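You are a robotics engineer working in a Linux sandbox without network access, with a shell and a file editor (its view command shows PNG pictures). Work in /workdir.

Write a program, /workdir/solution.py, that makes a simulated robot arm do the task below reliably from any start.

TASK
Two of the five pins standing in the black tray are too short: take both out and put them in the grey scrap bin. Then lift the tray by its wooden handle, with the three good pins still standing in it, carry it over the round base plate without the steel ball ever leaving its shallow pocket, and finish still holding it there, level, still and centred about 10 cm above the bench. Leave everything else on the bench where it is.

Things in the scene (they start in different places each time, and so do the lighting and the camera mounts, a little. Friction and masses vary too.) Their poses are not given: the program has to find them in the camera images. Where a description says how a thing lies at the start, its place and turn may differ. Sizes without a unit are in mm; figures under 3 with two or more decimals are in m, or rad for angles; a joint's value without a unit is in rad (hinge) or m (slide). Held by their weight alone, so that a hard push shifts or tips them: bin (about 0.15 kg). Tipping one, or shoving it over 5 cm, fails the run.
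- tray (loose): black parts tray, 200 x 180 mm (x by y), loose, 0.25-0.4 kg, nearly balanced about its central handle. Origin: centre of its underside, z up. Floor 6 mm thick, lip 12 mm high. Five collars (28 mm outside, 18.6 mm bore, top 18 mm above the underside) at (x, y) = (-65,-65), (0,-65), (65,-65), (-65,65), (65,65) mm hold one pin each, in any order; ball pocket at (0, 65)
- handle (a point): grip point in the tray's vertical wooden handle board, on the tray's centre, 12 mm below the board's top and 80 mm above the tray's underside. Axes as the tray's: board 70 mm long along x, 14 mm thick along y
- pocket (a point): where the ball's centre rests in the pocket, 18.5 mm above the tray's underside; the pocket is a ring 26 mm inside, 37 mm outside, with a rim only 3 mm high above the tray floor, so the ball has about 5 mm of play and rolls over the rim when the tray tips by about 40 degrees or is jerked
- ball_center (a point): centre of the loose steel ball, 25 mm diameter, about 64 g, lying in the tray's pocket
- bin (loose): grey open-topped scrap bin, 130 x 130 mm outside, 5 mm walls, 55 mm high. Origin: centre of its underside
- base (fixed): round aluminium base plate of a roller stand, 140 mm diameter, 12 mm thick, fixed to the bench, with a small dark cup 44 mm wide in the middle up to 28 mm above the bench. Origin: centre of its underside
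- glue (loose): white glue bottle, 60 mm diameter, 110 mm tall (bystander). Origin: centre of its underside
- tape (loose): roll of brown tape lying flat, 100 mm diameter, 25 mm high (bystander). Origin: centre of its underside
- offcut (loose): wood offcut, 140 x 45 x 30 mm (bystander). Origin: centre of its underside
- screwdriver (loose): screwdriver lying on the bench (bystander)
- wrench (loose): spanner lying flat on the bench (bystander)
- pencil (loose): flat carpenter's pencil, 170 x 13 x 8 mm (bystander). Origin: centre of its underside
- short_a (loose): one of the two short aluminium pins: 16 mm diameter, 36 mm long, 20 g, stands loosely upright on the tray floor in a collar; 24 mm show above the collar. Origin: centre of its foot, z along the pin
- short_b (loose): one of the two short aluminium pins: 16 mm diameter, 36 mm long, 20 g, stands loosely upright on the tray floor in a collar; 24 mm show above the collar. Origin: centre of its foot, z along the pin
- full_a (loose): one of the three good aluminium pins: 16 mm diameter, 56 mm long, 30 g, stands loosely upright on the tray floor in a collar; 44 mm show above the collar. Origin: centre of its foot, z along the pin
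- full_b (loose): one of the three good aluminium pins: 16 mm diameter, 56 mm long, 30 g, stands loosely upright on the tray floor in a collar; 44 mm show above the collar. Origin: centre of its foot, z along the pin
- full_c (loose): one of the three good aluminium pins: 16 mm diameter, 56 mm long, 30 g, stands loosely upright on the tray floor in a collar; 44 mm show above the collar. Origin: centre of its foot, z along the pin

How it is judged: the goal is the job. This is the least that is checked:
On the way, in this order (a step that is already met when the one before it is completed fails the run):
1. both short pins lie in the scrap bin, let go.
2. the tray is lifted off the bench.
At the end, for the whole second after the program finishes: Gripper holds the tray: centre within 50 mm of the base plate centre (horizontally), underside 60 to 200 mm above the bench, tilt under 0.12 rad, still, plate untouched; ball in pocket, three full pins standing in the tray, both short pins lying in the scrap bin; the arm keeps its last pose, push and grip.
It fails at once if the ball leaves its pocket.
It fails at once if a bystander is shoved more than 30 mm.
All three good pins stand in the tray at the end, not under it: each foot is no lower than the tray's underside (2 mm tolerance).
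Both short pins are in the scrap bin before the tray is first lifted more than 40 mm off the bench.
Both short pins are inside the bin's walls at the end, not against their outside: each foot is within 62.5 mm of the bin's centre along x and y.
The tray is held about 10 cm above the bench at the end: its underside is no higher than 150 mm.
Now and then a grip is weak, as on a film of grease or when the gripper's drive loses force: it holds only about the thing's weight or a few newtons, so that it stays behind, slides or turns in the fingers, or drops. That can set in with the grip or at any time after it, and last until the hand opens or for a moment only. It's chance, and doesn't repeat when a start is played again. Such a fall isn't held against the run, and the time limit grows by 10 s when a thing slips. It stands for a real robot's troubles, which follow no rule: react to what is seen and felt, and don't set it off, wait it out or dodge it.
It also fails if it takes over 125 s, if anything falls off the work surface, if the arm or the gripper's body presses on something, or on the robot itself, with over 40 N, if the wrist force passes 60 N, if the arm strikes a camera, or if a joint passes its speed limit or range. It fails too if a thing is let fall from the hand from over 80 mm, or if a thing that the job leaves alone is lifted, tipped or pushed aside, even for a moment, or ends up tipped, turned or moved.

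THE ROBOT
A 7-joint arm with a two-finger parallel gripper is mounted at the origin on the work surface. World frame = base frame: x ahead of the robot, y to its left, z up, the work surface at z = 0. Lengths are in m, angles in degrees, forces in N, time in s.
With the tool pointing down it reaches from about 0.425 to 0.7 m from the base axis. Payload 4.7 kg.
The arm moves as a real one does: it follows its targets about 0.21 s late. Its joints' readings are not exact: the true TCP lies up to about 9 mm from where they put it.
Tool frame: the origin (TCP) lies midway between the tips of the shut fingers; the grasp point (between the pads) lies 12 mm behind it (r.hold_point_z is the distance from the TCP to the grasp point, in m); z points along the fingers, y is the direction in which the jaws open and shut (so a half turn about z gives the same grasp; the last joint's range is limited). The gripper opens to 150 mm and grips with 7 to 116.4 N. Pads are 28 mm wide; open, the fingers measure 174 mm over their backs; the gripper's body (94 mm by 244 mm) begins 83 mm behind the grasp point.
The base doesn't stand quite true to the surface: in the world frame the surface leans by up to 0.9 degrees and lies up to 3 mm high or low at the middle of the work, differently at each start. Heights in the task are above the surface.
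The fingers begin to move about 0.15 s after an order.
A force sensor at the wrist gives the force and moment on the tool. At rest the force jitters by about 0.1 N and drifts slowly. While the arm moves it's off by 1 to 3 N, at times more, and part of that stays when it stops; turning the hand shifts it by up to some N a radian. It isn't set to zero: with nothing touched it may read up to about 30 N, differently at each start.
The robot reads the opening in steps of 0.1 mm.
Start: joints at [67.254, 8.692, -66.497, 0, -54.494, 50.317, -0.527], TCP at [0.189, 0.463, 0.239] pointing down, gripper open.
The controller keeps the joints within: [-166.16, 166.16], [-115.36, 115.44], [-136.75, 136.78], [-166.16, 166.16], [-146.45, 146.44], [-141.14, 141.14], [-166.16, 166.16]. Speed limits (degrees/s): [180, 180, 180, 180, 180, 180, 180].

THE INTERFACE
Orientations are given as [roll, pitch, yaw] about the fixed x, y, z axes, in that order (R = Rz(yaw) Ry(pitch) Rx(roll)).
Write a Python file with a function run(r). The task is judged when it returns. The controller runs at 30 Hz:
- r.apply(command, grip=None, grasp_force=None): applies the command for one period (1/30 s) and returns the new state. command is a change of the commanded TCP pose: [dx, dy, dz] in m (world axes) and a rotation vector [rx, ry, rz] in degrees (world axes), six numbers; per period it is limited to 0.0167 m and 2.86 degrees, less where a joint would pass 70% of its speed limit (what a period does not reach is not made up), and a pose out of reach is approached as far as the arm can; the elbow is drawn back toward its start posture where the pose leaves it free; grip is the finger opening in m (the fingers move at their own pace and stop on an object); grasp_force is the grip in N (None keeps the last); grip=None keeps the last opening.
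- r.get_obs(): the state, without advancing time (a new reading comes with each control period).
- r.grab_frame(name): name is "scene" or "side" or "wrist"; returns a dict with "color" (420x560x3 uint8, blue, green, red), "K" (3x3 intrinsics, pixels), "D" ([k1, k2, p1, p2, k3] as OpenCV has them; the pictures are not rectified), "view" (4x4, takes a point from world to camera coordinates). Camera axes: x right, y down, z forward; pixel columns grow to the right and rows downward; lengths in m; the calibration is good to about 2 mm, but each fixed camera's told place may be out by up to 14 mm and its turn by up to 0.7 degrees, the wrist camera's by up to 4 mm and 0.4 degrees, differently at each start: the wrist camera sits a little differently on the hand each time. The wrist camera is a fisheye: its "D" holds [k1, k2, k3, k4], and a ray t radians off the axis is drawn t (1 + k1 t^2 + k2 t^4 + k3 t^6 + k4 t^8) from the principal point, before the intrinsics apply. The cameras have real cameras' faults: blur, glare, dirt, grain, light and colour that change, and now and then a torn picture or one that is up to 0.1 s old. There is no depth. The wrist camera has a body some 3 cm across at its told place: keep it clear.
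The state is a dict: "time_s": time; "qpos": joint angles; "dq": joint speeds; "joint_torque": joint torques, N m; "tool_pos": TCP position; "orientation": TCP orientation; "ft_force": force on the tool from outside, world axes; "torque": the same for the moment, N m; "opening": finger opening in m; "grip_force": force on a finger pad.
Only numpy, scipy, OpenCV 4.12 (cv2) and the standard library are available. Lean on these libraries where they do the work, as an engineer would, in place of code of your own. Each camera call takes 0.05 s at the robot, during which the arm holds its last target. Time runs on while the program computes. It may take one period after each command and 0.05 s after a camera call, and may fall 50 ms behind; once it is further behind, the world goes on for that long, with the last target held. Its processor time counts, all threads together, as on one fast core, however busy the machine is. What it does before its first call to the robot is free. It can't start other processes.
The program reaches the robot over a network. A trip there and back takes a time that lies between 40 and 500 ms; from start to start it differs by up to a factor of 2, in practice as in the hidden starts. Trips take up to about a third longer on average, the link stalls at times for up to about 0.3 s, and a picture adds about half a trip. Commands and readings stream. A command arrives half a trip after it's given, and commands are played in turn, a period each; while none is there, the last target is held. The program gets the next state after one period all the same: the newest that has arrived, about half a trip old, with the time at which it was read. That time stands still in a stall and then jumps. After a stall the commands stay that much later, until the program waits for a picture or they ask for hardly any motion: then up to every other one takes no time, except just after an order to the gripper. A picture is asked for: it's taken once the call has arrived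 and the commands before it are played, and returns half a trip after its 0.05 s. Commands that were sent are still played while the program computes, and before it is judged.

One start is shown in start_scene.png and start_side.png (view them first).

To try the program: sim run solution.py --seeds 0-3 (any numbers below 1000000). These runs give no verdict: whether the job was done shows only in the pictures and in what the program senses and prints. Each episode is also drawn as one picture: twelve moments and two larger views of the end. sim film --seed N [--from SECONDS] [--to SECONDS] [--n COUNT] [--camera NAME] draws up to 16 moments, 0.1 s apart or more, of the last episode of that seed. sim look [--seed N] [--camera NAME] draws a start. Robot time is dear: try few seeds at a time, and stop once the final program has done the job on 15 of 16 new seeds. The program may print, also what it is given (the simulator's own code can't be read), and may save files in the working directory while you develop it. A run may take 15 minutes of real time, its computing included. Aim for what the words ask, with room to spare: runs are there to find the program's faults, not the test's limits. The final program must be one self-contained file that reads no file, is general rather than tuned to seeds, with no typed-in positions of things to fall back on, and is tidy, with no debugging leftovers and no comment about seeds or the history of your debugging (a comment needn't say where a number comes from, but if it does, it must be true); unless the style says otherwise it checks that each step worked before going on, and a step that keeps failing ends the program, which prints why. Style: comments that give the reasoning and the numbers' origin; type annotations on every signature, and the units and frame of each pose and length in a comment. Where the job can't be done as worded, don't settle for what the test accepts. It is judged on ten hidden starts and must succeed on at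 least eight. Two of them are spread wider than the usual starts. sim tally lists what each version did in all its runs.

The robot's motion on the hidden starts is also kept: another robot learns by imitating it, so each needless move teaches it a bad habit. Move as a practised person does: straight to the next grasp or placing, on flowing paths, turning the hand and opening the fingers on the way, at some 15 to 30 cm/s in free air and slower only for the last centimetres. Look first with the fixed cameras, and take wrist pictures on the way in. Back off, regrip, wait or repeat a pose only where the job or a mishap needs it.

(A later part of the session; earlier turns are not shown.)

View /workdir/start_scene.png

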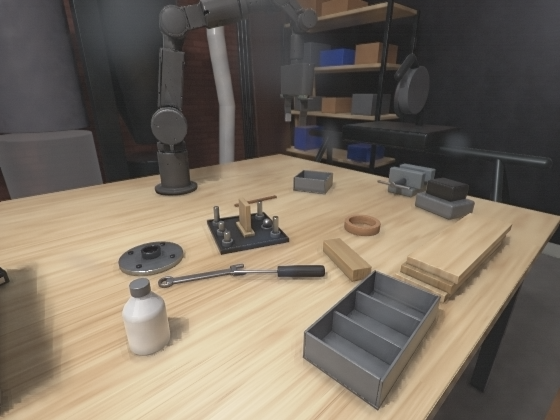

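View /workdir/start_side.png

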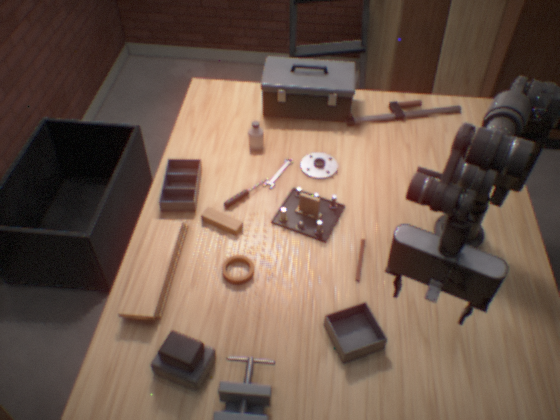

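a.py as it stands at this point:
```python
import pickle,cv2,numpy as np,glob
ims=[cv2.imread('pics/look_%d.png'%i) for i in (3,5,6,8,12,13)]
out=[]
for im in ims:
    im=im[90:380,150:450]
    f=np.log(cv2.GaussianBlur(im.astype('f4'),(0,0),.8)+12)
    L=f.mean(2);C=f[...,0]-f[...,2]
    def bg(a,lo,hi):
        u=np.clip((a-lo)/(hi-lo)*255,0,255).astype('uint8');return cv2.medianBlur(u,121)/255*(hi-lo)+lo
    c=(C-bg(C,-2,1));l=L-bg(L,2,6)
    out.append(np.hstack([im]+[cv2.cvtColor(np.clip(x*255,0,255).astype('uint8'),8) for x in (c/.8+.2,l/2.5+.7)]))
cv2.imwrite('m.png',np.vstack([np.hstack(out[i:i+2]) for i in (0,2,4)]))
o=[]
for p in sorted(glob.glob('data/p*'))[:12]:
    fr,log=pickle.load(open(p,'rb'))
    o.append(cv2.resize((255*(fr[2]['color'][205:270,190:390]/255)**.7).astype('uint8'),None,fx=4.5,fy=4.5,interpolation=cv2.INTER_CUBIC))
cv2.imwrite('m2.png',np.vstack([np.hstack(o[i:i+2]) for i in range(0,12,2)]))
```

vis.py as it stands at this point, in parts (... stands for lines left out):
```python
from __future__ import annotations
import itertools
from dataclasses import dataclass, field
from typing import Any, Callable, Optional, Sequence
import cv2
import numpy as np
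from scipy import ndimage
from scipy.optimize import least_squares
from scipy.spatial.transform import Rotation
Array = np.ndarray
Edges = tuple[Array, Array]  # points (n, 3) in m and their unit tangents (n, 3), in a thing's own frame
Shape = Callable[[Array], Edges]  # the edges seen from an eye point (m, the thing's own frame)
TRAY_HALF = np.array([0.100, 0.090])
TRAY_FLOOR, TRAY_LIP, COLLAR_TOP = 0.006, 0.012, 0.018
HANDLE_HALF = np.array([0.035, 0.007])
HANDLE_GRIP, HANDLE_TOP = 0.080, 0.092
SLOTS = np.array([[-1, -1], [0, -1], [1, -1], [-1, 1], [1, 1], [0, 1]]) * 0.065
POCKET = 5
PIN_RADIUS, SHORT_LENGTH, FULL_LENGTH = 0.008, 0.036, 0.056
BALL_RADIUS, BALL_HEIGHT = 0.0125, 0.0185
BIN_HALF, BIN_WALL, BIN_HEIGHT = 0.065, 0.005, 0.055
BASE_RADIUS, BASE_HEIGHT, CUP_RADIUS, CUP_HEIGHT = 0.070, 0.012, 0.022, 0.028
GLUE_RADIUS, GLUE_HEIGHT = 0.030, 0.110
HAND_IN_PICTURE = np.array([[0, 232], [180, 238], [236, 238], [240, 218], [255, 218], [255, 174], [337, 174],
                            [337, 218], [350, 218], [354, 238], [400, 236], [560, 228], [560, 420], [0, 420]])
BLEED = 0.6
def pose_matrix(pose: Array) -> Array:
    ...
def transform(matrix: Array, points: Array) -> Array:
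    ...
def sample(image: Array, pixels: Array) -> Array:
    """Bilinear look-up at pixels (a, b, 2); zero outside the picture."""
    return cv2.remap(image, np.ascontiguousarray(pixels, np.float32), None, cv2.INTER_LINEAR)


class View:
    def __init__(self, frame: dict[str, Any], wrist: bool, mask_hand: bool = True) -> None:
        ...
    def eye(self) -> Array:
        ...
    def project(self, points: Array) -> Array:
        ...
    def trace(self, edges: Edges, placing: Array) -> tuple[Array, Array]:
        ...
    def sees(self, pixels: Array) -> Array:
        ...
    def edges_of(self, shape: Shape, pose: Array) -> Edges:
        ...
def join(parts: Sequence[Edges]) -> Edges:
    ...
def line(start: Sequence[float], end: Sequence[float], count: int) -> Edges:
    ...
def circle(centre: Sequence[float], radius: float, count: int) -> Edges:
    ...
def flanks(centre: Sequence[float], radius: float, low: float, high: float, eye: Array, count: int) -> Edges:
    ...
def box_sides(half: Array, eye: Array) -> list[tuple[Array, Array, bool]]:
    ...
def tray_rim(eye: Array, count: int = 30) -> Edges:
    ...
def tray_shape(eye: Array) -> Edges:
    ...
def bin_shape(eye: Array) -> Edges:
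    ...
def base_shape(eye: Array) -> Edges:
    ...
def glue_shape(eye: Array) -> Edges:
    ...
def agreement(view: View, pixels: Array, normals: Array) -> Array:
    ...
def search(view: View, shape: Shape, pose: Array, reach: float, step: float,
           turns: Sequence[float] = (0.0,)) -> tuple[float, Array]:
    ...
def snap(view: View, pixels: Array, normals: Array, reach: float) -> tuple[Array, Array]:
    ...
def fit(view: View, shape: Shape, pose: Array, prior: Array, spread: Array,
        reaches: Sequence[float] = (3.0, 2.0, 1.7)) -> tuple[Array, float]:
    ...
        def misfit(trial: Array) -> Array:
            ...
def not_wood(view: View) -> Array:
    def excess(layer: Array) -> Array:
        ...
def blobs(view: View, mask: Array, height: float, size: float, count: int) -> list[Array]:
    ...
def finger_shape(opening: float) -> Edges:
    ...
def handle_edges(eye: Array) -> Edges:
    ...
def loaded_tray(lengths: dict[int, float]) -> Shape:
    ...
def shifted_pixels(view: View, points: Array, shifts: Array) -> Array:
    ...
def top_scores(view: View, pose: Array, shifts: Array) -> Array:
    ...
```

```bash
cd /workdir; cat > solution.py <<'E'
"""Put the two short pins in the scrap bin, then hold the tray level over the base plate.

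Things are found by matching their known edges to the pictures: roughly in the fixed cameras, then
exactly in a wrist picture taken on the way to each grasp. The wrist camera is first calibrated on the
fingertips, so what it measures is relative to the hand and the arm's own error largely drops out.

Lengths are in m, angles in rad, forces in N and times in s, unless a comment says otherwise.
A "pose" is [x, y, z, roll, pitch, yaw] of a thing's own frame in the world frame. The hand points down;
its "heading" is the world direction, about z, of the side that carries the camera (tool -x), and the
jaws close across it. A "station" is [x, y, z, heading] of the TCP in the world frame.
"""
from __future__ import annotations

import itertools
from dataclasses import dataclass
from typing import Any, Callable, Iterable, Optional, Sequence

import cv2
import numpy as np
from scipy import ndimage
from scipy.optimize import least_squares
from scipy.spatial.transform import Rotation

Array = np.ndarray
Edges = tuple[Array, Array]  # points (n, 3) in m and their unit tangents (n, 3), in a thing's own frame
Shape = Callable[[Array], Edges]  # the edges that show from an eye point (m, the thing's own frame)
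Layout = tuple[int, tuple[int, int]]  # the slot of the ball, and the slots of the two short pins

# Sizes from the task (m, each in the thing's own frame; heights above its underside).
TRAY_HALF = np.array([0.100, 0.090])
TRAY_FLOOR, TRAY_LIP, COLLAR_TOP, COLLAR_RADIUS = 0.006, 0.012, 0.018, 0.014
HANDLE_HALF, HANDLE_TOP = np.array([0.035, 0.007]), 0.092
# Five collars and the pocket. The outline looks the same after a half turn, so either middle slot may hold the ball.
SLOTS = 0.065 * np.array([[-1, -1], [0, -1], [1, -1], [-1, 1], [0, 1], [1, 1]])
MIDDLE_SLOTS = (1, 4)
PIN_RADIUS, SHORT_LENGTH, FULL_LENGTH = 0.008, 0.036, 0.056
BIN_HALF, BIN_WALL, BIN_HEIGHT = 0.065, 0.005, 0.055
BASE_RADIUS, BASE_HEIGHT, CUP_RADIUS, CUP_HEIGHT = 0.070, 0.012, 0.022, 0.028
GLUE_RADIUS, GLUE_HEIGHT = 0.030, 0.110
CLUTTER_HEIGHT = 0.030  # the offcut, the tallest bystander but for the glue

# The robot, from the task.
PERIOD = 1 / 30
START = np.array([0.189, 0.463, 0.239, np.radians(67.8)])  # station; heading = joint 1 - joint 7
WRIST_RANGE = np.radians(150)  # heading against the arm's bearing: joint 7's 166 degrees less a reserve
REACH = (0.41, 0.70)  # from the base axis, for stations that can be chosen freely
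BODY_HALF = np.array([0.075, 0.122])  # along and across the heading; the camera bracket sets the first
# Pixels of the wrist picture that the hand can cover at openings up to 40 mm, traced from pictures.
HAND_IN_PICTURE = np.array([[0, 232], [180, 238], [236, 238], [240, 218], [257, 218], [257, 176], [335, 176],
                            [335, 218], [350, 218], [354, 238], [400, 236], [560, 228], [560, 420], [0, 420]])

# Grasps (m, N).
OPENING = 0.038  # 11 mm of room each side of a pin, and 16 mm between a finger's back and the next pin
FINGERS_HALF = np.array([0.014, OPENING / 2 + 0.022])  # the fingers bow out about 22 mm behind the pads
PIN_GRASP = 0.026  # TCP above the tray's underside: 8 mm over the collar, 16 mm of the pin in the pads
PIN_HANG = PIN_GRASP - TRAY_FLOOR  # a held pin's foot below the TCP
HANDLE_GRASP = 0.064  # TCP above the tray's underside: the whole pad is on the board, around the grip point
PIN_FORCE, TRAY_FORCE = 25.0, 70.0  # the tray needs more, so that its imbalance cannot turn it in the pads
RELEASE_GAP = 0.022  # a pin's foot above the bin's floor: clear of a pin that lies there already
HOLD_HEIGHT = 0.100  # the tray's underside above the bench at the end
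LOOK_HEIGHT = 0.135  # TCP above the bench for wrist pictures: clear of the handle and of the glue
CLEARANCE = 0.015  # kept above and beside everything that is passed
BUMP_FORCE = 20.0  # well over the force sensor's error in motion, well under the 60 N limit
TRIES = 4  # of any one step


class Failure(Exception):
    """The job cannot go on; the message says why."""


class Mishap(Exception):
    """A move was broken off because the hand lost its load or ran into something."""


# ---------------------------------------------------------------- geometry

def pose_matrix(pose: Array) -> Array:
    """The 4x4 transform from a thing's own frame to the frame its pose is given in."""
    matrix = np.eye(4)
    matrix[:3, :3] = Rotation.from_euler("xyz", pose[3:]).as_matrix()
    matrix[:3, 3] = pose[:3]
    return matrix


def transform(matrix: Array, points: Array) -> Array:
    """Points (..., 3) carried through a 4x4 transform."""
    return points @ matrix[:3, :3].T + matrix[:3, 3]


def tool_matrix(state: dict[str, Any]) -> Array:
    """Tool frame to world frame, by the robot's readings."""
    return pose_matrix(np.r_[state["tool_pos"], np.radians(state["orientation"])])


def hand_rotation(heading: float) -> Rotation:
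    """The world orientation of the tool pointing down at a heading."""
    return Rotation.from_euler("xyz", [np.pi, 0.0, heading + np.pi])


def along_across(offsets: Array, heading: Array | float) -> Array:
    """Horizontal world offsets (..., 2) as their parts along a heading and to its left."""
    cos, sin = np.cos(heading), np.sin(heading)
    return np.stack([offsets[..., 0] * cos + offsets[..., 1] * sin, offsets[..., 1] * cos - offsets[..., 0] * sin], -1)


def gaps(stations: Array, half: Array, points: Array) -> Array:
    """Horizontal distances (station, point) from a rectangle carried at each station to world points."""
    local = along_across(points[None, :, :2] - stations[:, None, :2], stations[:, None, 3])
    return np.linalg.norm(np.maximum(np.abs(local) - half, 0.0), axis=-1)


def wrist_allows(stations: Array) -> Array:
    """Whether the last joint can give each station's heading."""
    return np.abs(stations[..., 3] - np.arctan2(stations[..., 1], stations[..., 0])) < WRIST_RANGE


def grid(*ticks: Iterable[float]) -> Array:
    """Every combination of the ticks, one per row."""
    return np.stack(np.meshgrid(*ticks, indexing="ij"), -1).reshape(-1, len(ticks))


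def span(reach: float, step: float) -> Array:
    """Ticks from -reach to reach, with zero in the middle."""
    return np.arange(-round(reach / step), round(reach / step) + 1) * step


# ---------------------------------------------------------------- edge models (m, each thing's own frame)

def join(parts: Sequence[Edges]) -> Edges:
    """Several runs of edge points as one."""
    return np.vstack([points for points, _ in parts]), np.vstack([tangents for _, tangents in parts])


def line(start: Sequence[float], end: Sequence[float], count: int) -> Edges:
    """Points spread along a straight edge."""
    run = np.subtract(end, start)
    share = (np.arange(count)[:, None] + 0.5) / count
    return np.asarray(start) + share * run, np.tile(run / np.linalg.norm(run), (count, 1))


def circle(centre: Sequence[float], radius: float, count: int) -> Edges:
    """Points spread around a level circle."""
    angle = np.arange(count) * 2 * np.pi / count
    cos, sin, zero = np.cos(angle), np.sin(angle), np.zeros(count)
    return np.asarray(centre) + radius * np.c_[cos, sin, zero], np.c_[-sin, cos, zero]


def box_sides(half: Array, eye: Array) -> list[tuple[Array, Array, bool]]:
    """The four sides of an upright box: both ends (x, y), and whether the side faces the eye."""
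    corners = np.array([[1, -1], [1, 1], [-1, 1], [-1, -1]]) * half
    facing = [eye[0] > half[0], eye[1] > half[1], eye[0] < -half[0], eye[1] < -half[1]]
    return [(corners[i], corners[(i + 1) % 4], facing[i]) for i in range(4)]


def tray_shape(eye: Array) -> Edges:
    """The outlines of the tray and of its handle."""
    parts = [line([*a, 0.0 if near else TRAY_LIP], [*b, 0.0 if near else TRAY_LIP], 14)
             for a, b, near in box_sides(TRAY_HALF, eye)]
    sides = box_sides(HANDLE_HALF, eye)
    for i, (a, b, near) in enumerate(sides):
        if not near:
            parts.append(line([*a, HANDLE_TOP], [*b, HANDLE_TOP], 6 if i % 2 else 2))
        if near != sides[i - 1][2]:
            parts.append(line([*a, HANDLE_TOP / 2], [*a, HANDLE_TOP], 3))
    return join(parts)


def loaded_tray(pins: dict[int, float]) -> Shape:
    """The tray with the tops of its pins (slot: length). Unlike the outline, the tops have no shadow beside them."""
    tops = [circle([*SLOTS[slot], TRAY_FLOOR + length], PIN_RADIUS, 12) for slot, length in pins.items()]
    return lambda eye: join([tray_shape(eye), *tops])


def bin_shape(eye: Array) -> Edges:
    """The bin's rim, and the foot and ends of the walls that face the eye."""
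    sides = box_sides(np.full(2, BIN_HALF), eye)
    parts = []
    for i, (a, b, near) in enumerate(sides):
        inset = 1 - 0.5 * BIN_WALL / BIN_HALF if near else 1.0
        parts.append(line([*(a * inset), BIN_HEIGHT], [*(b * inset), BIN_HEIGHT], 9))
        if near:
            parts.append(line([*a, 0.0], [*b, 0.0], 9))
        if near != sides[i - 1][2]:
            parts.append(line([*a, 0.0], [*a, BIN_HEIGHT], 3))
    return join(parts)


def drum(radius: float, low: float, high: float, eye: Array, count: int) -> Edges:
    """The outline of a flat upright cylinder: its foot on the near side, its top on the far side."""
    points, tangents = circle([0.0, 0.0, high], radius, count)
    points[points[:, :2] @ eye[:2] > radius ** 2, 2] = low
    return points, tangents


def base_shape(eye: Array) -> Edges:
    """The base plate and its cup. The plate's thin near side blurs into one edge at half its height."""
    return join([drum(BASE_RADIUS, BASE_HEIGHT / 2, BASE_HEIGHT, eye, 40),
                 drum(CUP_RADIUS, BASE_HEIGHT, CUP_HEIGHT, eye, 14)])


def glue_shape(eye: Array) -> Edges:
    """The bottle's foot, its flanks up to the shoulder and those of its cap (both sized from pictures)."""
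    foot, tangents = circle([0.0, 0.0, 0.0], GLUE_RADIUS, 16)
    near = foot[:, :2] @ eye[:2] > 0
    parts = [(foot[near], tangents[near]), drum(0.015, 0.096, GLUE_HEIGHT, eye, 10)]
    for side in np.outer([1, -1], [-eye[1], eye[0]]) / np.hypot(eye[0], eye[1]):
        parts += [line([*(GLUE_RADIUS * side), 0.0], [*(GLUE_RADIUS * side), 0.072], 8),
                  line([*(0.015 * side), 0.096], [*(0.015 * side), GLUE_HEIGHT], 2)]
    return join(parts)


def finger_shape(opening: float) -> Shape:
    """The fingers' outline from the wrist camera, in the tool frame; sizes as fitted to wrist pictures."""
    parts = []
    for s in (-1, 1):
        pad, back, x = s * (opening / 2 + 0.0004), s * (opening / 2 + 0.0104), 0.013
        parts += [line([-x, pad + s * 0.001, 0], [-x, back - s * 0.001, 0], 4),
                  line([-x + 0.002, pad, 0], [x - 0.002, pad, 0], 8),
                  line([x, pad, -0.003], [x, pad, -0.015], 4),
                  line([-x, back, -0.002], [-x, back, -0.031], 6),
                  line([-x, back, -0.031], [-x, back + s * 0.007, -0.051], 8)]
    return lambda eye: join(parts)


# ---------------------------------------------------------------- pictures

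def sample(image: Array, pixels: Array) -> Array:
    """Bilinear look-up at pixels (a, b, 2); zero outside the picture."""
    return cv2.remap(image, np.ascontiguousarray(pixels, np.float32), None, cv2.INTER_LINEAR)


class View:
    """One picture with its camera. It works on logarithms, so that contrast does not depend on the light."""

    def __init__(self, frame: dict[str, Any], from_world: Array, fisheye: bool, mask_hand: bool) -> None:
        self.K, self.D = np.asarray(frame["K"], float), np.asarray(frame["D"], float)
        self.from_world, self.fisheye = from_world, fisheye
        self.eye = np.linalg.inv(from_world)[:3, 3]
        # 20 grey levels are added so that the grain of dark parts is not blown up.
        logs = np.log(cv2.GaussianBlur(frame["color"].astype(np.float32), (0, 0), 0.7) + 20.0)
        self.light = cv2.transform(logs, np.full((1, 3), 1 / 3))
        self.blueness = cv2.GaussianBlur(logs[..., 0] - logs[..., 2], (0, 0), 0.7)  # tells grey from wood
        self.layers = cv2.merge([self.light, 1.5 * self.blueness])
        self.clear = np.ones_like(self.light)
        if mask_hand:
            cv2.fillPoly(self.clear, [HAND_IN_PICTURE], 0.0)
        # The structure tensor as a doubled-angle vector: about 1 long on a clear edge of either polarity,
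        # and short on slopes under 4 % a pixel, such as the wood's grain.
        gx, gy = (cv2.Sobel(self.layers, cv2.CV_32F, *order, scale=1 / 8) for order in ((1, 0), (0, 1)))
        xx, yy, xy = (cv2.GaussianBlur(p[..., 0] + p[..., 1], (0, 0), 0.7) for p in (gx * gx, gy * gy, gx * gy))
        weight = self.clear / (xx + yy + 0.04 ** 2)
        self.direction = cv2.merge([(xx - yy) * weight, 2 * xy * weight])

    def pixels_of(self, local: Array) -> Array:
        """Pixels (..., 2) of points (..., 3) in the camera's frame."""
        flat = (local[..., :2] / np.maximum(local[..., 2:], 1e-3)).reshape(-1, 2)
        if self.fisheye:
            pixels = cv2.fisheye.distortPoints(flat[None], self.K, self.D)
        else:
            pixels = cv2.projectPoints(np.c_[flat, np.ones(len(flat))], np.zeros(3), np.zeros(3), self.K, self.D)[0]
        return pixels.reshape(local.shape[:-1] + (2,))

    def project(self, points: Array) -> Array:
        """Pixels (..., 2) of world points (..., 3)."""
        return self.pixels_of(transform(self.from_world, points))

    def project_shifted(self, points: Array, shifts: Array) -> Array:
        """Pixels (shift, point, 2) of world points under small world shifts, to first order for speed."""
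        pixels = self.project(points)
        slopes = (self.project(points + 1e-3 * np.eye(3)[:, None]) - pixels) / 1e-3
        moved = shifts.astype(np.float32) @ slopes.reshape(3, -1).astype(np.float32)
        return moved.reshape(len(shifts), -1, 2) + pixels.astype(np.float32)

    def sees(self, pixels: Array) -> Array:
        """Whether pixels (n, 2) are in the picture and not behind the hand."""
        return sample(self.clear, pixels[None])[0] > 0.99

    def trace(self, shape: Shape, pose: Array) -> tuple[Array, Array, Array]:
        """A shape's edge points (own frame), their pixels, and the edges' unit normals in the picture."""
        placing = pose_matrix(pose)
        points, tangents = shape(transform(np.linalg.inv(placing), self.eye))
        pixels, ahead = self.project(transform(placing, np.stack([points, points + 1e-4 * tangents])))
        run = ahead - pixels
        return points, pixels, np.c_[-run[:, 1], run[:, 0]] / (np.linalg.norm(run, axis=1, keepdims=True) + 1e-12)

    def search(self, shape: Shape, pose: Array, reach: float, step: float,
               turns: Iterable[float] = (0.0,)) -> tuple[float, Array]:
        """Slide and turn a shape about a pose; return the best mean agreement of edges (up to 1) and its pose."""
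        shifts = grid(span(reach, step), span(reach, step), [0.0])
        best = (-1.0, pose)
        for turn in turns:
            turned = pose + [0, 0, 0, 0, 0, turn]
            points, _, normals = self.trace(shape, turned)
            found = sample(self.direction, self.project_shifted(transform(pose_matrix(turned), points), shifts))
            nx, ny = normals.T.astype(np.float32)
            scores = (found[..., 0] @ (nx * nx - ny * ny) + found[..., 1] @ (2 * nx * ny)) / len(points)
            k = int(np.argmax(scores))
            if scores[k] > best[0]:
                best = (float(scores[k]), turned + np.r_[shifts[k], 0, 0, 0])
        return best

    def snap(self, pixels: Array, normals: Array, reach: float) -> tuple[Array, Array]:
        """The strongest step within reach (pixels) along each normal, and whether there is one."""
        ticks = span(reach + 0.5, 0.25)
        profile = sample(self.layers, pixels[:, None] + ticks[None, :, None] * normals[:, None])
        slope, ticks = np.linalg.norm(profile[:, 4:] - profile[:, :-4], axis=2), ticks[2:-2]
        peak = slope.max(axis=1)
        crest = np.maximum(slope - 0.8 * peak[:, None], 0) * (np.abs(ticks - ticks[slope.argmax(axis=1), None]) < 1.3)
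        offset = crest @ ticks / (crest.sum(axis=1) + 1e-9)
        return pixels + offset[:, None] * normals, self.sees(pixels) & (peak > 0.04) & (np.abs(offset) < reach - 0.3)

    def fit(self, shape: Shape, pose: Array, prior: Array, spread: Sequence[float],
            reaches: Sequence[float] = (3.0, 2.0, 1.7)) -> tuple[Array, float]:
        """Refine a pose on the edges, held to a prior with standard deviations `spread`.

        Returns it with the share of the shape's edge points that lie within a pixel of an edge. Blur moves
        an edge to its dark side, some 0.25 pixel per unit of log contrast, and that would make the dark
        tray seem smaller and so further away: this "bleed" is fitted as a seventh unknown.
        """
        state, prior, spread = np.r_[pose, 0.25], np.r_[prior, 0.25], np.r_[spread, 0.12]
        share = 0.0
        for reach in reaches:
            points, pixels, normals = self.trace(shape, state[:6])
            contrast = np.subtract(*sample(self.light, np.stack([pixels + 2 * normals, pixels - 2 * normals])))
            targets, found = self.snap(pixels - state[6] * contrast[:, None] * normals, normals, reach)
            if found.sum() < 8:
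                return pose, 0.0

            def misses(trial: Array) -> Array:
                offsets = self.project(transform(pose_matrix(trial[:6]), points)) - targets
                return ((offsets * normals).sum(axis=1) - trial[6] * contrast)[found]

            def residuals(trial: Array) -> Array:
                miss = misses(trial)  # Cauchy loss on the edges only: the prior must stay quadratic
                return np.r_[np.sign(miss) * np.sqrt(np.log1p((miss / 0.6) ** 2)), (trial - prior) / spread]

            state = least_squares(residuals, state, method="lm", x_scale=spread, max_nfev=50, ftol=1e-3).x
            share = float((np.abs(misses(state)) < 1.0).sum() / len(points))
        return state[:6], share

    def disc_scores(self, centre: Array, shifts: Array) -> Array:
        """How much an even disc the size of a pin's top stands out at a world point, under each shift.

        A top scores 0.4 to 0.8, the tray's floor and the ball mostly under 0.2, and a hidden place 0.25.
        """
        rings = np.vstack([circle(centre, share * PIN_RADIUS, 12)[0] for share in (0.68, 1.36)] + [centre])
        if not self.sees(self.project(rings)).all():
            return np.full(len(shifts), 0.25)
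        values = sample(self.layers, self.project_shifted(rings, shifts))
        inner, outer, middle = values[:, :12], values[:, 12:24], values[:, 24:]
        step, uneven = (np.hypot(d[..., 0], d[..., 1]) for d in (inner - outer, inner - middle))
        return ((step - uneven) / (step + uneven + 0.12)).mean(axis=1)

    def not_wood(self) -> Array:
        """From 0 to 1 per pixel: how much greyer or darker it is than the bench around it."""
        def excess(layer: Array) -> Array:
            small = cv2.resize(layer, None, fx=0.25, fy=0.25, interpolation=cv2.INTER_AREA)
            low, scale = float(small.min()), (float(np.ptp(small)) + 1e-6) / 255
            typical = cv2.medianBlur(((small - low) / scale).astype(np.uint8), 35).astype(np.float32)
            return layer - cv2.resize(typical * scale + low, layer.shape[::-1])

        return np.clip(np.maximum(excess(self.blueness) / 0.2, -excess(self.light) / 0.45) - 0.25, 0, 1)


# ---------------------------------------------------------------- first look, with the fixed cameras

CELL = 0.01  # of the plan of the bench
PLAN = np.stack(np.meshgrid(np.arange(0.1, 1.0, CELL), np.arange(-0.8, 0.8, CELL), [0.0]), -1)[:, :, 0]  # world


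def find(side: View, scene: View, plan: Array, shape: Shape, height: float, size: float, count: int,
         turns: Sequence[float], taken: Sequence[Array]) -> tuple[float, Array]:
    """Score and pose of the blob in the side camera's plan that both fixed cameras see most like a shape.

    The blob is about `size` in radius and `height` above the bench; places in `taken` (poses) are passed over.
    """
    relief = ndimage.gaussian_filter(plan, size / CELL) - 0.7 * ndimage.gaussian_filter(plan, 2.2 * size / CELL)
    # What is above the bench shows in the plan pushed away from the camera.
    places = PLAN + (side.eye - PLAN) * [1, 1, 0] * height / side.eye[2]
    radius = np.hypot(places[..., 0], places[..., 1])
    peaks = (relief == ndimage.maximum_filter(relief, 7)) & (radius > 0.3) & (radius < 0.9)
    for pose in taken:
        peaks &= np.linalg.norm(places - pose[:3], axis=-1) > 0.08
    matches = [side.search(shape, np.r_[place, 0, 0, 0], 0.045, 0.005, turns)
               for place in places[peaks][np.argsort(-relief[peaks])[:count]]]
    matches.sort(key=lambda match: -match[0])
    # The two cameras' errors add up to some 5 cm on the bench. The side camera looks down on the things
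    # and the scene camera across them, with some behind others, so the first counts double.
    nudges = (0.0,) if len(turns) == 1 else (-0.06, 0.0, 0.06)
    return max((((2 * score + scene.search(shape, pose, 0.054, 0.003, nudges)[0]) / 3, pose)
                for score, pose in matches[:3]), key=lambda match: match[0], default=(0.0, np.zeros(6)))


@dataclass
class Sighting:
    """Where a thing stands on the bench: its pose, and about how far (m) that may be out."""
    shape: Shape
    pose: Array
    error: float

    def refine(self, view: View, bench: float) -> None:
        """Take the pose from a wrist picture, if that shows the thing better than any before."""
        guess = np.r_[self.pose[:2], bench, self.pose[3:]]
        error = 0.002 + 0.02 * float(np.linalg.norm(view.eye[:2] - guess[:2]))  # slanting rays lose accuracy
        if error >= self.error or view.sees(view.trace(self.shape, guess)[1]).mean() < 0.7:
            return
        score, pose = view.search(self.shape, guess, 0.027, 0.003, span(0.1, 0.05))
        pose, share = view.fit(self.shape, pose, pose, [0.01, 0.01, 0.002, 0.002, 0.002, 0.05], (2.0, 1.7))
        if score > 0.4 and share > 0.5:
            self.pose, self.error = pose, error


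# ---------------------------------------------------------------- motion

@dataclass(frozen=True)
class Pace:
    """Cruising speeds (m/s level, m/s up or down, rad/s) and the time (s) to reach them."""
    level: float
    vertical: float
    turn: float
    ramp: float


BRISK = Pace(0.28, 0.18, np.radians(80), 0.40)
# At most 0.5 m/s^2, like a tilt of 3 degrees, where the ball needs 40 to leave its pocket.
GENTLE = Pace(0.19, 0.13, np.radians(35), 0.60)


def progress(cruise_time: float, ramp: float) -> Array:
    """Share of a move done after each period: half-cosine ramps around a steady speed."""
    ramp = min(ramp, np.sqrt(cruise_time * ramp))  # a short move keeps the acceleration, not the speed
    total = max(cruise_time + ramp, 2 * ramp, PERIOD)
    count = int(np.ceil(total / PERIOD))
    times = (np.arange(count) + 0.5) * total / count
    speed = 1 - np.cos(np.pi * np.clip(np.minimum(times, total - times) / max(ramp, PERIOD), 0, 1))
    return np.cumsum(speed) / speed.sum()


def route(start: Array, goal: Array, floor: Callable[[Array], Array], pace: Pace) -> Array:
    """Stations, one a period, from start to goal; `floor` gives the least TCP height at stations.

    The path is straight if that is clear. Otherwise a rise and a descent overlap the level move as far as
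    the floor allows, which makes one arch.
    """
    change = goal - start
    level = max(np.linalg.norm(change[:2]) / pace.level, abs(change[3]) / pace.turn)

    def floors(stations: Array) -> Array:
        # Within 2 mm and 2 degrees of either end the hand is in its way in or out.
        at_end = [(np.linalg.norm(stations[:, :2] - end[:2], axis=1) < 0.002) & (np.abs(stations[:, 3] - end[3]) < 0.035)
                  for end in (start, goal)]
        return np.where(at_end[0] | at_end[1], -np.inf, floor(stations))

    path = start + progress(max(level, abs(change[2]) / pace.vertical), pace.ramp)[:, None] * change
    if (path[:, 2] >= floors(path)).all():
        return path
    path = start + progress(level, pace.ramp)[:, None] * change
    needed = floors(path)
    top = max(needed.max() + 0.01, start[2], goal[2])  # 1 cm in hand lets the corners be round

    def climb(low: float, wanted: Array) -> tuple[Array, int]:
        """Heights from low to the top, and by how many periods they must lead the level move."""
        heights = low + (top - low) * progress((top - low) / pace.vertical, pace.ramp)
        return heights, max(0, int((np.searchsorted(heights, wanted) - np.arange(len(wanted))).max()))

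    (rise, lead), (fall, lag) = climb(start[2], needed), climb(goal[2], needed[::-1])
    lag = max(lag, max(len(rise), len(fall)) - lead - len(path))
    path = np.pad(path, ((lead, lag), (0, 0)), mode="edge")
    path[:lead] = start
    rise, fall = (np.pad(heights, (0, len(path) - len(heights)), mode="edge") for heights in (rise, fall))
    path[:, 2] = rise + fall[::-1] - top
    return np.vstack([path, goal])


class Arm:
    """Streams stations to the robot and watches the readings, which come back up to half a second late."""

    def __init__(self, robot: Any) -> None:
        self.robot = robot
        self.state: dict[str, Any] = robot.get_obs()
        self.station = START.copy()  # as last commanded
        self.lean = Rotation.identity()  # of the hand away from straight down, world axes
        self.rotation = hand_rotation(self.station[3])
        self.grip: Optional[float] = None
        self.force: Optional[float] = None
        self.holding = False
        self.lost_at: Optional[Array] = None  # world position of the TCP when the fingers shut on nothing

    def send(self, station: Array) -> None:
        """Command a station for one period."""
        rotation = self.lean * hand_rotation(station[3])
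        command = np.r_[station[:3] - self.station[:3], (rotation * self.rotation.inv()).as_rotvec(degrees=True)]
        self.state = self.robot.apply(command, grip=self.grip, grasp_force=self.force)
        self.station, self.rotation = station.copy(), rotation
        # Pins are 16 mm thick and the handle 14, so under 10 mm there is nothing between the pads.
        if self.holding and self.state["opening"] < 0.010:
            self.holding, self.lost_at = False, np.array(self.state["tool_pos"])

    def dwell(self, seconds: float) -> None:
        """Stay at the last station."""
        for _ in range(round(seconds / PERIOD)):
            self.send(self.station)

    def follow(self, path: Array) -> None:
        """Play a path; brake and raise Mishap if the load is lost or the hand bumps into something."""
        carrying, rest_force = self.holding, np.array(self.state["ft_force"])
        recent_force = rest_force.copy()
        for station in path:
            step = station - self.station
            self.send(station)
            recent_force += 0.5 * (self.state["ft_force"] - recent_force)  # rides out single spikes
            if np.linalg.norm(recent_force - rest_force) > BUMP_FORCE:
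                raise Mishap("the hand bumped into something")
            if carrying and not self.holding:
                for share in np.linspace(1, 0, 9)[1:]:
                    self.send(self.station + share * step)
                raise Mishap("the load slipped out of the fingers")

    def close(self, force: float) -> None:
        """Grip. The fingers start 0.15 s late, by when the arm has arrived, and need 0.3 s to shut and squeeze."""
        self.dwell(0.1)
        self.grip, self.force, self.holding, self.lost_at = 0.0, force, True, None
        self.dwell(0.45)

    def open(self) -> None:
        """Let go. The watch on the load stays on, for the readings from before the release are still to come."""
        self.dwell(0.1)
        self.grip = OPENING
        self.dwell(0.2)


# ---------------------------------------------------------------- the job

class Job:
    """What is known about the bench, and the steps of the job. All poses are in the world frame."""

    def __init__(self, robot: Any) -> None:
        self.robot, self.arm = robot, Arm(robot)
        self.survey()
        self.calibrate()
        self.bench = 0.0  # height of the bench at the tray, as the arm's readings have it
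        self.tray_seen = False  # by the wrist camera
        self.taken: list[int] = []  # slots that have been emptied
        self.evidence: dict[Layout, float] = {
            (ball, pair): 0.0 for ball in MIDDLE_SLOTS
            for pair in itertools.combinations([slot for slot in range(len(SLOTS)) if slot != ball], 2)}

    # ---- seeing

    def fixed_view(self, name: str) -> View:
        """A new picture from a fixed camera."""
        frame = self.robot.grab_frame(name)
        return View(frame, np.array(frame["view"]), fisheye=False, mask_hand=False)

    def wrist_view(self) -> View:
        """A new wrist picture, once the arm has caught up with its commands."""
        self.arm.dwell(0.2)
        frame = self.robot.grab_frame("wrist")
        return View(frame, self.mount_fix @ frame["view"], fisheye=True, mask_hand=True)

    def survey(self) -> None:
        """Find the tray, the bin, the base plate and the glue, to within the fixed cameras' 3 cm or so."""
        for _ in range(TRIES):
            side, scene = self.fixed_view("side"), self.fixed_view("scene")
            plan = sample(side.not_wood(), side.project(PLAN))
            tray = find(side, scene, plan, tray_shape, 0.01, 0.06, 5, np.radians(np.arange(0, 180, 6)), [])
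            base = find(side, scene, plan, base_shape, 0.01, 0.035, 9, [0.0], [tray[1]])
            bin_ = find(side, scene, plan, bin_shape, 0.03, 0.04, 7, np.radians(np.arange(0, 90, 7.5)),
                        [tray[1], base[1]])
            print('DBG survey', np.round([tray[0], base[0], bin_[0]], 2))
            if min(tray[0], base[0], bin_[0]) > 0.45:  # true matches score over 0.5, chance ones under 0.4
                break
        else:
            raise Failure("the fixed cameras do not show the tray, the bin and the base plate")
        self.tray = tray[1]
        self.base, self.bin = Sighting(base_shape, base[1], 0.03), Sighting(bin_shape, bin_[1], 0.03)
        known = [tray[1], base[1], bin_[1]]
        score, pose = find(side, scene, plan, glue_shape, 0.05, 0.018, 30, [0.0], known)
        print('DBG glue', score, pose[:2])
        self.glue = Sighting(glue_shape, pose, 0.03) if score > 0.42 else None
        # Whatever else fills 9 cm square of the plan, like the toolbox, is of unknown height: to be kept away from.
        bulky = ndimage.binary_opening(plan > 0.5, np.ones((9, 9)))
        bulky &= np.hypot(PLAN[..., 0], PLAN[..., 1]) > 0.5  # nearer the robot's foot the plan shows the arm itself
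        for pose, radius in zip(known, (0.20, 0.09, 0.16)):  # each with the bench that it hides
            bulky &= np.linalg.norm(PLAN - pose[:3], axis=-1) > radius
        self.bulky = PLAN[bulky]

    def calibrate(self) -> None:
        """Correct the wrist camera's told mount by where the open fingertips show."""
        for _ in range(TRIES):
            frame = self.robot.grab_frame("wrist")
            state = self.robot.get_obs()
            self.mount = frame["view"] @ tool_matrix(state)  # tool frame to camera frame
            view, fingers = View(frame, self.mount, fisheye=True, mask_hand=False), finger_shape(state["opening"])
            _, pose = view.search(fingers, np.zeros(6), 0.007, 0.0007)
            # A shift and a tilt of the camera look alike from one distance, so all is put down to the shift.
            pose, share = view.fit(fingers, pose, np.zeros(6), [0.003, 0.003, 0.003, 1e-5, 1e-5, 0.004])
            print('DBG cal', np.round(pose[:3] * 1000, 1), share)
            if share > 0.6:
                self.mount_fix = self.mount @ pose_matrix(pose) @ np.linalg.inv(self.mount)
                self.lens = View(frame, self.mount_fix @ frame["view"], fisheye=True, mask_hand=True)
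                return
        raise Failure("the wrist camera does not show the fingertips")

    def on_tray(self, points: Array) -> Array:
        """World positions of points (..., 3) in the tray's frame."""
        return transform(pose_matrix(self.tray), np.asarray(points, float))

    def pins(self, layout: Optional[Layout] = None) -> dict[int, float]:
        """The length of the pin in each slot that has one, for a layout or else the likeliest."""
        ball, pair = layout or max(self.evidence, key=self.evidence.get)
        return {slot: SHORT_LENGTH if slot in pair else FULL_LENGTH
                for slot in range(len(SLOTS)) if slot != ball and slot not in self.taken}

    def certainty(self, slot: int) -> float:
        """By how much the best layout with a short pin in a slot beats the best without."""
        best = [max((score for (_, pair), score in self.evidence.items() if (slot in pair) == short), default=-np.inf)
                for short in (True, False)]
        return best[0] - best[1]

    def measure_tray(self, view: View, reach: float) -> bool:
        """Update the tray's pose and the evidence on its pins from a wrist picture; False if it is not seen."""
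        _, rough = view.search(tray_shape, self.tray, reach, 0.003, span(3 * reach, 0.035))
        pose, _ = view.fit(tray_shape, rough, rough, [0.02, 0.02, 0.004, 0.004, 0.004, 0.1], (4.0, 2.5))
        # Shadows can pull the outline off by some mm, mostly along the line of sight, so every layout of
        # pins is tried at every such shift. The heights of the tops tell short from full.
        sight = (pose[:3] - view.eye) / (view.eye[2] - pose[2])
        shifts = grid(span(0.005, 0.001), span(0.005, 0.001), span(0.01, 0.005)) @ np.array([[1, 0, 0], [0, 1, 0], sight])
        tops = {(slot, length): view.disc_scores(transform(pose_matrix(pose), np.r_[xy, TRAY_FLOOR + length]), shifts)
                for slot, xy in enumerate(SLOTS) for length in (SHORT_LENGTH, FULL_LENGTH)}
        scores = {layout: sum(tops[pin] for pin in self.pins(layout).items()) for layout in self.evidence}
        evidence = {layout: total + float(scores[layout].max()) for layout, total in self.evidence.items()}
        layout = max(evidence, key=evidence.get)
        pose[:3] += shifts[np.argmax(scores[layout])]
        prior = np.r_[rough[:3], 0.0, 0.0, rough[5]]
        pose, share = view.fit(loaded_tray(self.pins(layout)), pose, prior, [0.02, 0.02, 0.008, 0.01, 0.01, 0.1])
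        print('DBG tray', np.round(pose[:3] * 1000, 1), np.round(np.degrees(pose[3:]), 1), round(share, 2), layout, self.arm.state['time_s'])
        if share < 0.55:
            return False
        if not self.tray_seen:
            # The side camera's error is nearly the same all over the bench.
            shift = np.r_[pose[:2] - self.tray[:2], 0.0]
            self.bulky = self.bulky + shift
            for thing in self.things():
                thing.pose[:3] += shift
                thing.error = 0.015
                thing.refine(self.lens, pose[2])
        self.tray, self.bench, self.evidence, self.tray_seen = pose, float(pose[2]), evidence, True
        for thing in self.things():
            thing.refine(view, self.bench)
        print('DBG  ', [(np.round(t.pose[:2], 3).tolist(), round(t.error, 3)) for t in self.things()], [round(self.certainty(s), 2) for s in layout[1]])
        return True

    def things(self) -> list[Sighting]:
        """The things beside the tray that are kept track of."""
        return [thing for thing in (self.bin, self.base, self.glue) if thing is not None]

    def visible(self, stations: Array, points: Array) -> Array:
        """Whether the wrist camera would see world points past the hand: (station, point)."""
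        offsets = points[None] - stations[:, None, :3]
        flat = along_across(offsets, stations[:, None, 3])
        pixels = self.lens.pixels_of(transform(self.mount, np.dstack([-flat[..., 0], flat[..., 1], -offsets[..., 2]])))
        return sample(self.lens.clear, pixels) > 0.99

    def eyes(self, stations: Array) -> Array:
        """World positions of the wrist camera at stations."""
        back, _, up = -np.linalg.inv(self.mount)[:3, 3]
        return stations[:, :3] + np.c_[back * np.cos(stations[:, 3]), back * np.sin(stations[:, 3]), np.full(len(stations), up)]

    def lookouts(self, target: Array) -> Array:
        """Reachable stations around a world point from which a wrist picture might be taken."""
        angle, distance, turn = grid(span(np.pi, np.pi / 18), np.arange(0.09, 0.27, 0.025), span(2.1, 0.175)).T
        stations = np.c_[target[0] + distance * np.cos(angle), target[1] + distance * np.sin(angle),
                         np.full(len(angle), self.bench + LOOK_HEIGHT), self.arm.station[3] + turn]
        radius = np.hypot(stations[:, 0], stations[:, 1])
        return stations[wrist_allows(stations) & (radius > REACH[0]) & (radius < REACH[1])]

    def detour(self, stations: Array, goal: Array, heading: Optional[float]) -> Array:
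        """Path length (m) to a goal by way of each station; a radian of turning counts as 7 cm."""
        here = self.arm.station
        turning = np.abs(stations[:, 3] - here[3]) + (0.0 if heading is None else np.abs(heading - stations[:, 3]))
        return (np.linalg.norm(stations[:, :2] - here[:2], axis=1)
                + np.linalg.norm(stations[:, :2] - goal[:2], axis=1) + 0.07 * turning)

    def tray_lookout(self, goal: Array, heading: Optional[float], avoid: Sequence[Array]) -> Array:
        """The station most nearly on the way to a goal (world) that shows the tray well and is not near `avoid`."""
        stations = self.lookouts(self.tray)
        tops = np.c_[SLOTS, np.full(len(SLOTS), TRAY_FLOOR + SHORT_LENGTH)]
        room = 0.018 if self.tray_seen else 0.035  # around each top: its own size and the tray's uncertainty
        around = np.vstack([circle(top, room, 6)[0] for top in tops])
        hidden_tops = 1 - self.visible(stations, self.on_tray(around)).mean(axis=1)
        rim = np.vstack([line([*a, 0.0], [*b, 0.0], 4)[0] for a, b, _ in box_sides(TRAY_HALF, np.zeros(3))])
        hidden_rim = 1 - self.visible(stations, self.on_tray(rim)).mean(axis=1)
        # Short and full tops part by 3 pixels from 7 cm beside the camera, and blur together beyond 26 cm.
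        eyes = transform(np.linalg.inv(pose_matrix(self.tray)), self.eyes(stations))
        aside = np.linalg.norm(eyes[:, None, :2] - SLOTS, axis=-1)
        badly_placed = np.maximum(0.07 - aside.min(axis=1), 0) + 0.5 * np.maximum(aside.max(axis=1) - 0.26, 0)
        cost = self.detour(stations, goal, heading) + 3.0 * hidden_tops + 0.3 * hidden_rim + 4.0 * badly_placed
        cost += 0.3 * np.linalg.norm(stations[:, :2] - goal[:2], axis=1)  # a near picture leaves less to the joints
        for station in avoid:
            cost += np.linalg.norm(stations[:, :2] - station[:2], axis=1) < 0.06
        return stations[np.argmin(cost)]

    def look_at_tray(self, goal: Array, heading: Optional[float], satisfied: Callable[[], bool]) -> View:
        """Measure the tray on the way to a goal (world), and from elsewhere if that leaves a doubt."""
        tried: list[Array] = []
        for _ in range(TRIES):
            tried.append(self.tray_lookout(goal, heading, tried))
            self.move(tried[-1])
            view = self.wrist_view()
            if self.measure_tray(view, 0.018 if self.tray_seen and len(tried) == 1 else 0.048) and satisfied():
                return view
        raise Failure("the wrist camera cannot make out the tray and its pins")

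    # ---- moving

    def obstacles(self, with_tray: bool) -> Array:
        """Upright cylinders to pass over, as rows of world x, y, radius and height above the bench."""
        rows = [[*self.bin.pose[:2], BIN_HALF * np.sqrt(2), BIN_HEIGHT]]
        if self.glue is not None:
            rows.append([*self.glue.pose[:2], GLUE_RADIUS, GLUE_HEIGHT])
        if with_tray:
            rows += [[*self.on_tray([x, 0, 0])[:2], 0.010, HANDLE_TOP] for x in np.linspace(-0.028, 0.028, 5)]
            rows += [[*self.on_tray([*SLOTS[slot], 0])[:2], PIN_RADIUS, TRAY_FLOOR + length]
                     for slot, length in self.pins().items()]
        return np.array(rows)

    def floor(self, stations: Array, half: Array, hang: float, with_tray: bool) -> Array:
        """Least TCP height at stations for a load with a rectangular footprint that hangs below the TCP."""
        obstacles = self.obstacles(with_tray)
        over = gaps(stations, half, obstacles) < obstacles[:, 2] + CLEARANCE
        return self.bench + np.maximum((over * obstacles[:, 3]).max(axis=1), CLUTTER_HEIGHT) + hang + CLEARANCE

    def move(self, goal: Array, hang: float = 0.0) -> None:
        """Take the hand, empty or with a pin hanging below it, to a station."""
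        self.arm.follow(route(self.arm.station, goal, lambda at: self.floor(at, FINGERS_HALF, hang, True), BRISK))

    def roomy_heading(self, station: Array, half: Array) -> Array:
        """The station, turned as little as keeps a rectangle clear of bulky things and the wrist in range."""
        turns = span(np.pi / 2, np.pi / 36)
        stations = station + np.outer(turns, [0, 0, 0, 1])
        crowding = (gaps(stations, half, self.bulky) < CLEARANCE).sum(axis=1)  # in cells of the plan
        return stations[np.argmin(0.2 * crowding + np.abs(turns) + 1e3 * ~wrist_allows(stations))]

    # ---- the pins

    def sure_slots(self) -> list[int]:
        """The slots that surely hold a short pin: half a top's score separates them from any other reading."""
        return [slot for slot in self.pins() if self.certainty(slot) > 0.3]

    def short_top(self, slot: int) -> Array:
        """World position of the top of a short pin upright in a slot."""
        return self.on_tray([*SLOTS[slot], TRAY_FLOOR + SHORT_LENGTH])

    def bin_pin(self) -> None:
        """Take the pin in the fingers to the bin and let it go, each of the two to its own side."""
        station = self.roomy_heading(
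            np.r_[self.bin.pose[:2], self.bench + BIN_WALL + RELEASE_GAP + PIN_HANG, self.arm.station[3]], BODY_HALF)
        side = 0.014 if len(self.taken) == 1 else -0.014
        station[:2] += side * np.array([np.cos(self.bin.pose[5]), np.sin(self.bin.pose[5])])
        self.move(station, PIN_HANG)
        self.arm.open()

    def scrap_pins(self) -> None:
        self.arm.grip = OPENING
        while len(self.taken) < 2:
            left = [slot for slot, length in self.pins().items() if length == SHORT_LENGTH]
            goal = self.short_top(left[0]) if self.taken else self.tray
            view = self.look_at_tray(goal, None, lambda: bool(self.sure_slots()))
            slot = min(self.sure_slots(), key=lambda s: np.linalg.norm(self.short_top(s) - self.arm.station[:3]))
            self.move(np.r_[self.on_tray([*SLOTS[slot], PIN_GRASP]), self.arm.station[3]])
            self.arm.close(PIN_FORCE)
            self.taken.append(slot)
            self.evidence = {layout: score for layout, score in self.evidence.items() if slot in layout[1]}
            self.bin_pin()

    # ---- the tray

    def handle_station(self) -> Array:
        """Where to grip the handle: of the half turns that the wrist allows here and over the base, the nearest."""
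        headings = self.tray[5] + np.pi * np.arange(-3, 4)
        here, there = (np.c_[np.tile(point, (len(headings), 1)), headings]
                       for point in (self.on_tray([0, 0, HANDLE_GRASP]), self.base.pose[:3]))
        return here[np.argmin(np.abs(headings - self.arm.station[3]) + 1e3 * ~(wrist_allows(here) & wrist_allows(there)))]

    def hold_tray(self) -> None:
        station = self.handle_station()
        self.look_at_tray(station, station[3], lambda: True)
        self.move(self.handle_station())
        self.arm.close(TRAY_FORCE)
        goal = self.roomy_heading(np.r_[self.base.pose[:2], self.bench + HOLD_HEIGHT + HANDLE_GRASP, self.arm.station[3]], TRAY_HALF)
        floor = lambda at: self.floor(at, TRAY_HALF, HANDLE_GRASP, False)
        goal[2] = max(goal[2], floor(goal[None])[0])
        self.arm.follow(route(self.arm.station, goal, floor, GENTLE))
        self.wrist_view()


def run(r: Any) -> None:
    """Do the job, or print why it had to be given up."""
    try:
        job = Job(r)
        job.scrap_pins()
        job.hold_tray()
    except (Failure, Mishap) as reason:
        print(f"Stopped: {reason}")
E
cat > rec.py <<'E'
import sys,pickle,time,os,numpy as np
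sys.path.insert(0,'/workdir')
class Rec:
    def __init__(s,r): s.r=r;s.fr=[];s.log=[];s.hold_point_z=r.hold_point_z
    def get_obs(s): return s.r.get_obs()
    def grab_frame(s,n):
        f=s.r.grab_frame(n);g=dict(f);g['name']=n;g['obs']=s.r.get_obs();g['i']=len(s.log);s.fr.append(g);return f
    def apply(s,c,grip=None,grasp_force=None):
        o=s.r.apply(c,grip=grip,grasp_force=grasp_force);s.log.append((np.array(c),grip,grasp_force,o));return o
    def save(s):
        n='/workdir/runs/r%d.pkl'%(time.time_ns()//1000%10**11);pickle.dump((s.fr,s.log),open(n,'wb'));print('saved',n)
E
mkdir -p runs; cat > touch.py <<'E'
import sys;sys.path.insert(0,'/workdir')
from rec import *
import solution as S
def run(r):
    r=Rec(r);j=S.Job(r);a=j.arm;a.grip=S.OPENING
    j.look_at_tray(j.tray,None,lambda:True)
    print('look',a.station)
    a.grip=0.0
    top=j.on_tray([0,0,S.HANDLE_TOP]);j.move(np.r_[top+[0,0,.012],j.handle_station()[3]+1.57]);a.dwell(1)
    f0=np.array(a.state['ft_force']);L=[]
    for i in range(260):
        a.send(a.station-[0,0,.0001,0]);f=a.state['ft_force']-f0;L.append((a.state['tool_pos'][2]-top[2],f[2]))
        if f[2]>4:break
    print('touch',np.round(np.array(L[-30::3])*[1000,1],1).tolist(),'cmd-meas',a.station[:3]-a.state['tool_pos'])
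    a.follow(S.route(a.station,a.station+[0,0,.05,0],lambda s:np.zeros(len(s)),S.BRISK))
    a.follow(S.route(a.station,np.r_[.35,0,.14,a.station[3]],lambda s:np.zeros(len(s)),S.BRISK));a.dwell(1);print(a.state['tool_pos'],a.state['qpos'],a.state['orientation'])
    r.save()
E
sim run touch.py --seeds 20-23
```

```text
seed 20: ran (14.14 s, 0.28 s of it while the program computed)
  peaks (forces smoothed over 0.04 s; joint_speed as a share of its limit): {'wrist_N': 9.61, 'joint_speed': 0.23}
  printed:
    DBG survey [0.72 0.82 0.74]
    DBG glue 0.5991346836090088 [ 0.70038239 -0.32716184]
    DBG cal [-0.2 -0.5 -1.5] 0.9833333333333333
    DBG tray [522.1 -32.3  -7.9] [ 0.4  0.2 96.7] 0.86 (4, (1, 5)) 3.5917
    DBG   [([0.44, 0.296], 0.005), ([0.496, -0.358], 0.012), ([0.675, -0.324], 0.012)] [0.78, 1.28]
    look [ 0.41111342  0.12948557  0.135      -0.04166677]
    touch [[5.5, -0.0], [5.2, -0.2], [4.9, -0.2], [4.6, -0.1], [4.4, -0.3], [4.2, 0.1], [3.8, 0.1], [3.4, 0.1], [3.3, 1.1], [3.3, 2.4]] cmd-meas [-3.27515080e-05  1.50542849e-04 -1.66264762e-03]
    [ 3.49838759e-01 -1.91751411e-04  1.39607234e-01] [-7.87463417e-01 -1.45455462e+01 -1.00689673e+02  7.76498915e-04
     -5.97358944e+01  3.41679434e+01 -7.46512245e+00] [ 1.79993000e+02 -4.74575951e-02 -1.73322286e+02]
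    saved /workdir/runs/r15005682844.pkl
seed 21: ran (14.73 s, 0.27 s of it while the program computed)
  peaks (forces smoothed over 0.04 s; joint_speed as a share of its limit): {'wrist_N': 12.07, 'joint_speed': 0.56}
  printed:
    DBG survey [0.71 0.78 0.55]
    DBG glue 0.5684238274892172 [ 0.69596176 -0.37450473]
    DBG cal [-1.5 -0.9 -1.2] 1.0
    DBG tray [519.2  41.6  -5.5] [-1.   1.6 -0.6] 0.95 (4, (0, 2)) 3.25
    DBG   [([0.545, -0.43], 0.015), ([0.504, 0.417], 0.006), ([0.705, -0.387], 0.015)] [0.32, 0.37]
    look [ 0.37154092  0.21892884  0.135      -0.21666677]
    touch [[4.3, 0.5], [4.1, 0.7], [3.9, 0.7], [3.5, 0.6], [3.3, 0.3], [3.2, 0.0], [3.2, 0.0], [2.5, 1.3], [2.4, 2.0], [2.4, 2.4]] cmd-meas [-8.81497699e-05  2.94195574e-04 -1.95811902e-03]
    [ 3.50164951e-01 -1.11486786e-04  1.39688447e-01] [-7.69250723e-01 -1.45447682e+01 -1.00677482e+02 -2.52842557e-03
     -5.97420960e+01  3.41227644e+01 -9.00704281e+01] [-1.79997578e+02 -2.52564772e-03 -9.06989931e+01]
    saved /workdir/runs/r15006938322.pkl
seed 22: ran (13.83 s, 0.33 s of it while the program computed)
  peaks (forces smoothed over 0.04 s; joint_speed as a share of its limit): {'wrist_N': 9.57, 'joint_speed': 0.44}
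  printed:
    DBG survey [0.77 0.85 0.75]
    DBG glue 0.637723962465922 [ 0.71530344 -0.30479864]
    DBG cal [ 0.9 -1.1  1.4] 1.0
    DBG tray [568.6  31.7 -10. ] [  1.4  -0.3 134.5] 0.92 (4, (0, 3)) 3.275
    DBG   [([0.401, -0.409], 0.015), ([0.579, 0.296], 0.004), ([0.719, -0.326], 0.013)] [1.4, 1.29]
    look [0.44721556 0.18441519 0.135      0.13333323]
    touch [[4.8, -0.2], [4.7, -0.2], [4.3, -0.2], [4.0, -0.2], [3.7, -0.1], [3.3, -0.1], [3.1, 0.0], [2.7, 0.3], [2.7, 1.6], [2.7, 3.2]] cmd-meas [-5.73625355e-05  1.84234642e-04 -1.40768674e-03]
    [3.49863374e-01 1.41454350e-04 1.39500398e-01] [-7.80815549e-01 -1.45174564e+01 -1.00651611e+02  3.72134326e-02
     -5.99331047e+01  3.39532246e+01 -4.52486734e+01] [ 1.79959314e+02  1.19472249e-02 -1.35529631e+02]
    saved /workdir/runs/r15005929398.pkl
seed 23: ran (13.71 s, 0.33 s of it while the program computed)
  peaks (forces smoothed over 0.04 s; joint_speed as a share of its limit): {'wrist_N': 9.0, 'joint_speed': 0.57}
  printed:
    DBG survey [0.81 0.87 0.74]
    DBG glue 0.5704277952512106 [ 0.71059565 -0.36194119]
    DBG cal [ 0.8 -0.9 -3.6] 0.9333333333333333
    DBG tray [521.2 -61.7  -5.6] [  1.2  -0.6 149.4] 0.95 (1, (0, 4)) 3.45
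    DBG   [([0.543, -0.452], 0.013), ([0.513, 0.204], 0.004), ([0.701, -0.373], 0.012)] [1.1, 0.82]
    look [0.41251016 0.08534696 0.135      0.13333323]
    touch [[5.4, 0.2], [5.2, 0.0], [4.8, -0.1], [4.5, 0.3], [4.2, -0.2], [3.9, -0.2], [3.6, -0.2], [3.3, 0.4], [3.2, 1.4], [3.2, 2.9]] cmd-meas [-5.41065315e-05  3.71122233e-05 -1.49718232e-03]
    [ 3.49765891e-01 -1.89235542e-04  1.39513201e-01] [-8.06172432e-01 -1.45604899e+01 -1.00711573e+02  1.51762136e-02
     -5.97513033e+01  3.41383302e+01 -6.01441337e+01] [ 1.79957149e+02 -7.13717654e-03 -1.20661012e+02]
    saved /workdir/runs/r15005779960.pkl
seed 20 drawn, picture: /workdir/pics/film_20_20.png
seed 21 drawn, picture: /workdir/pics/film_20_21.png
seed 22 drawn, picture: /workdir/pics/film_20_22.png
seed 23 drawn, picture: /workdir/pics/film_20_23.png
4 run
```

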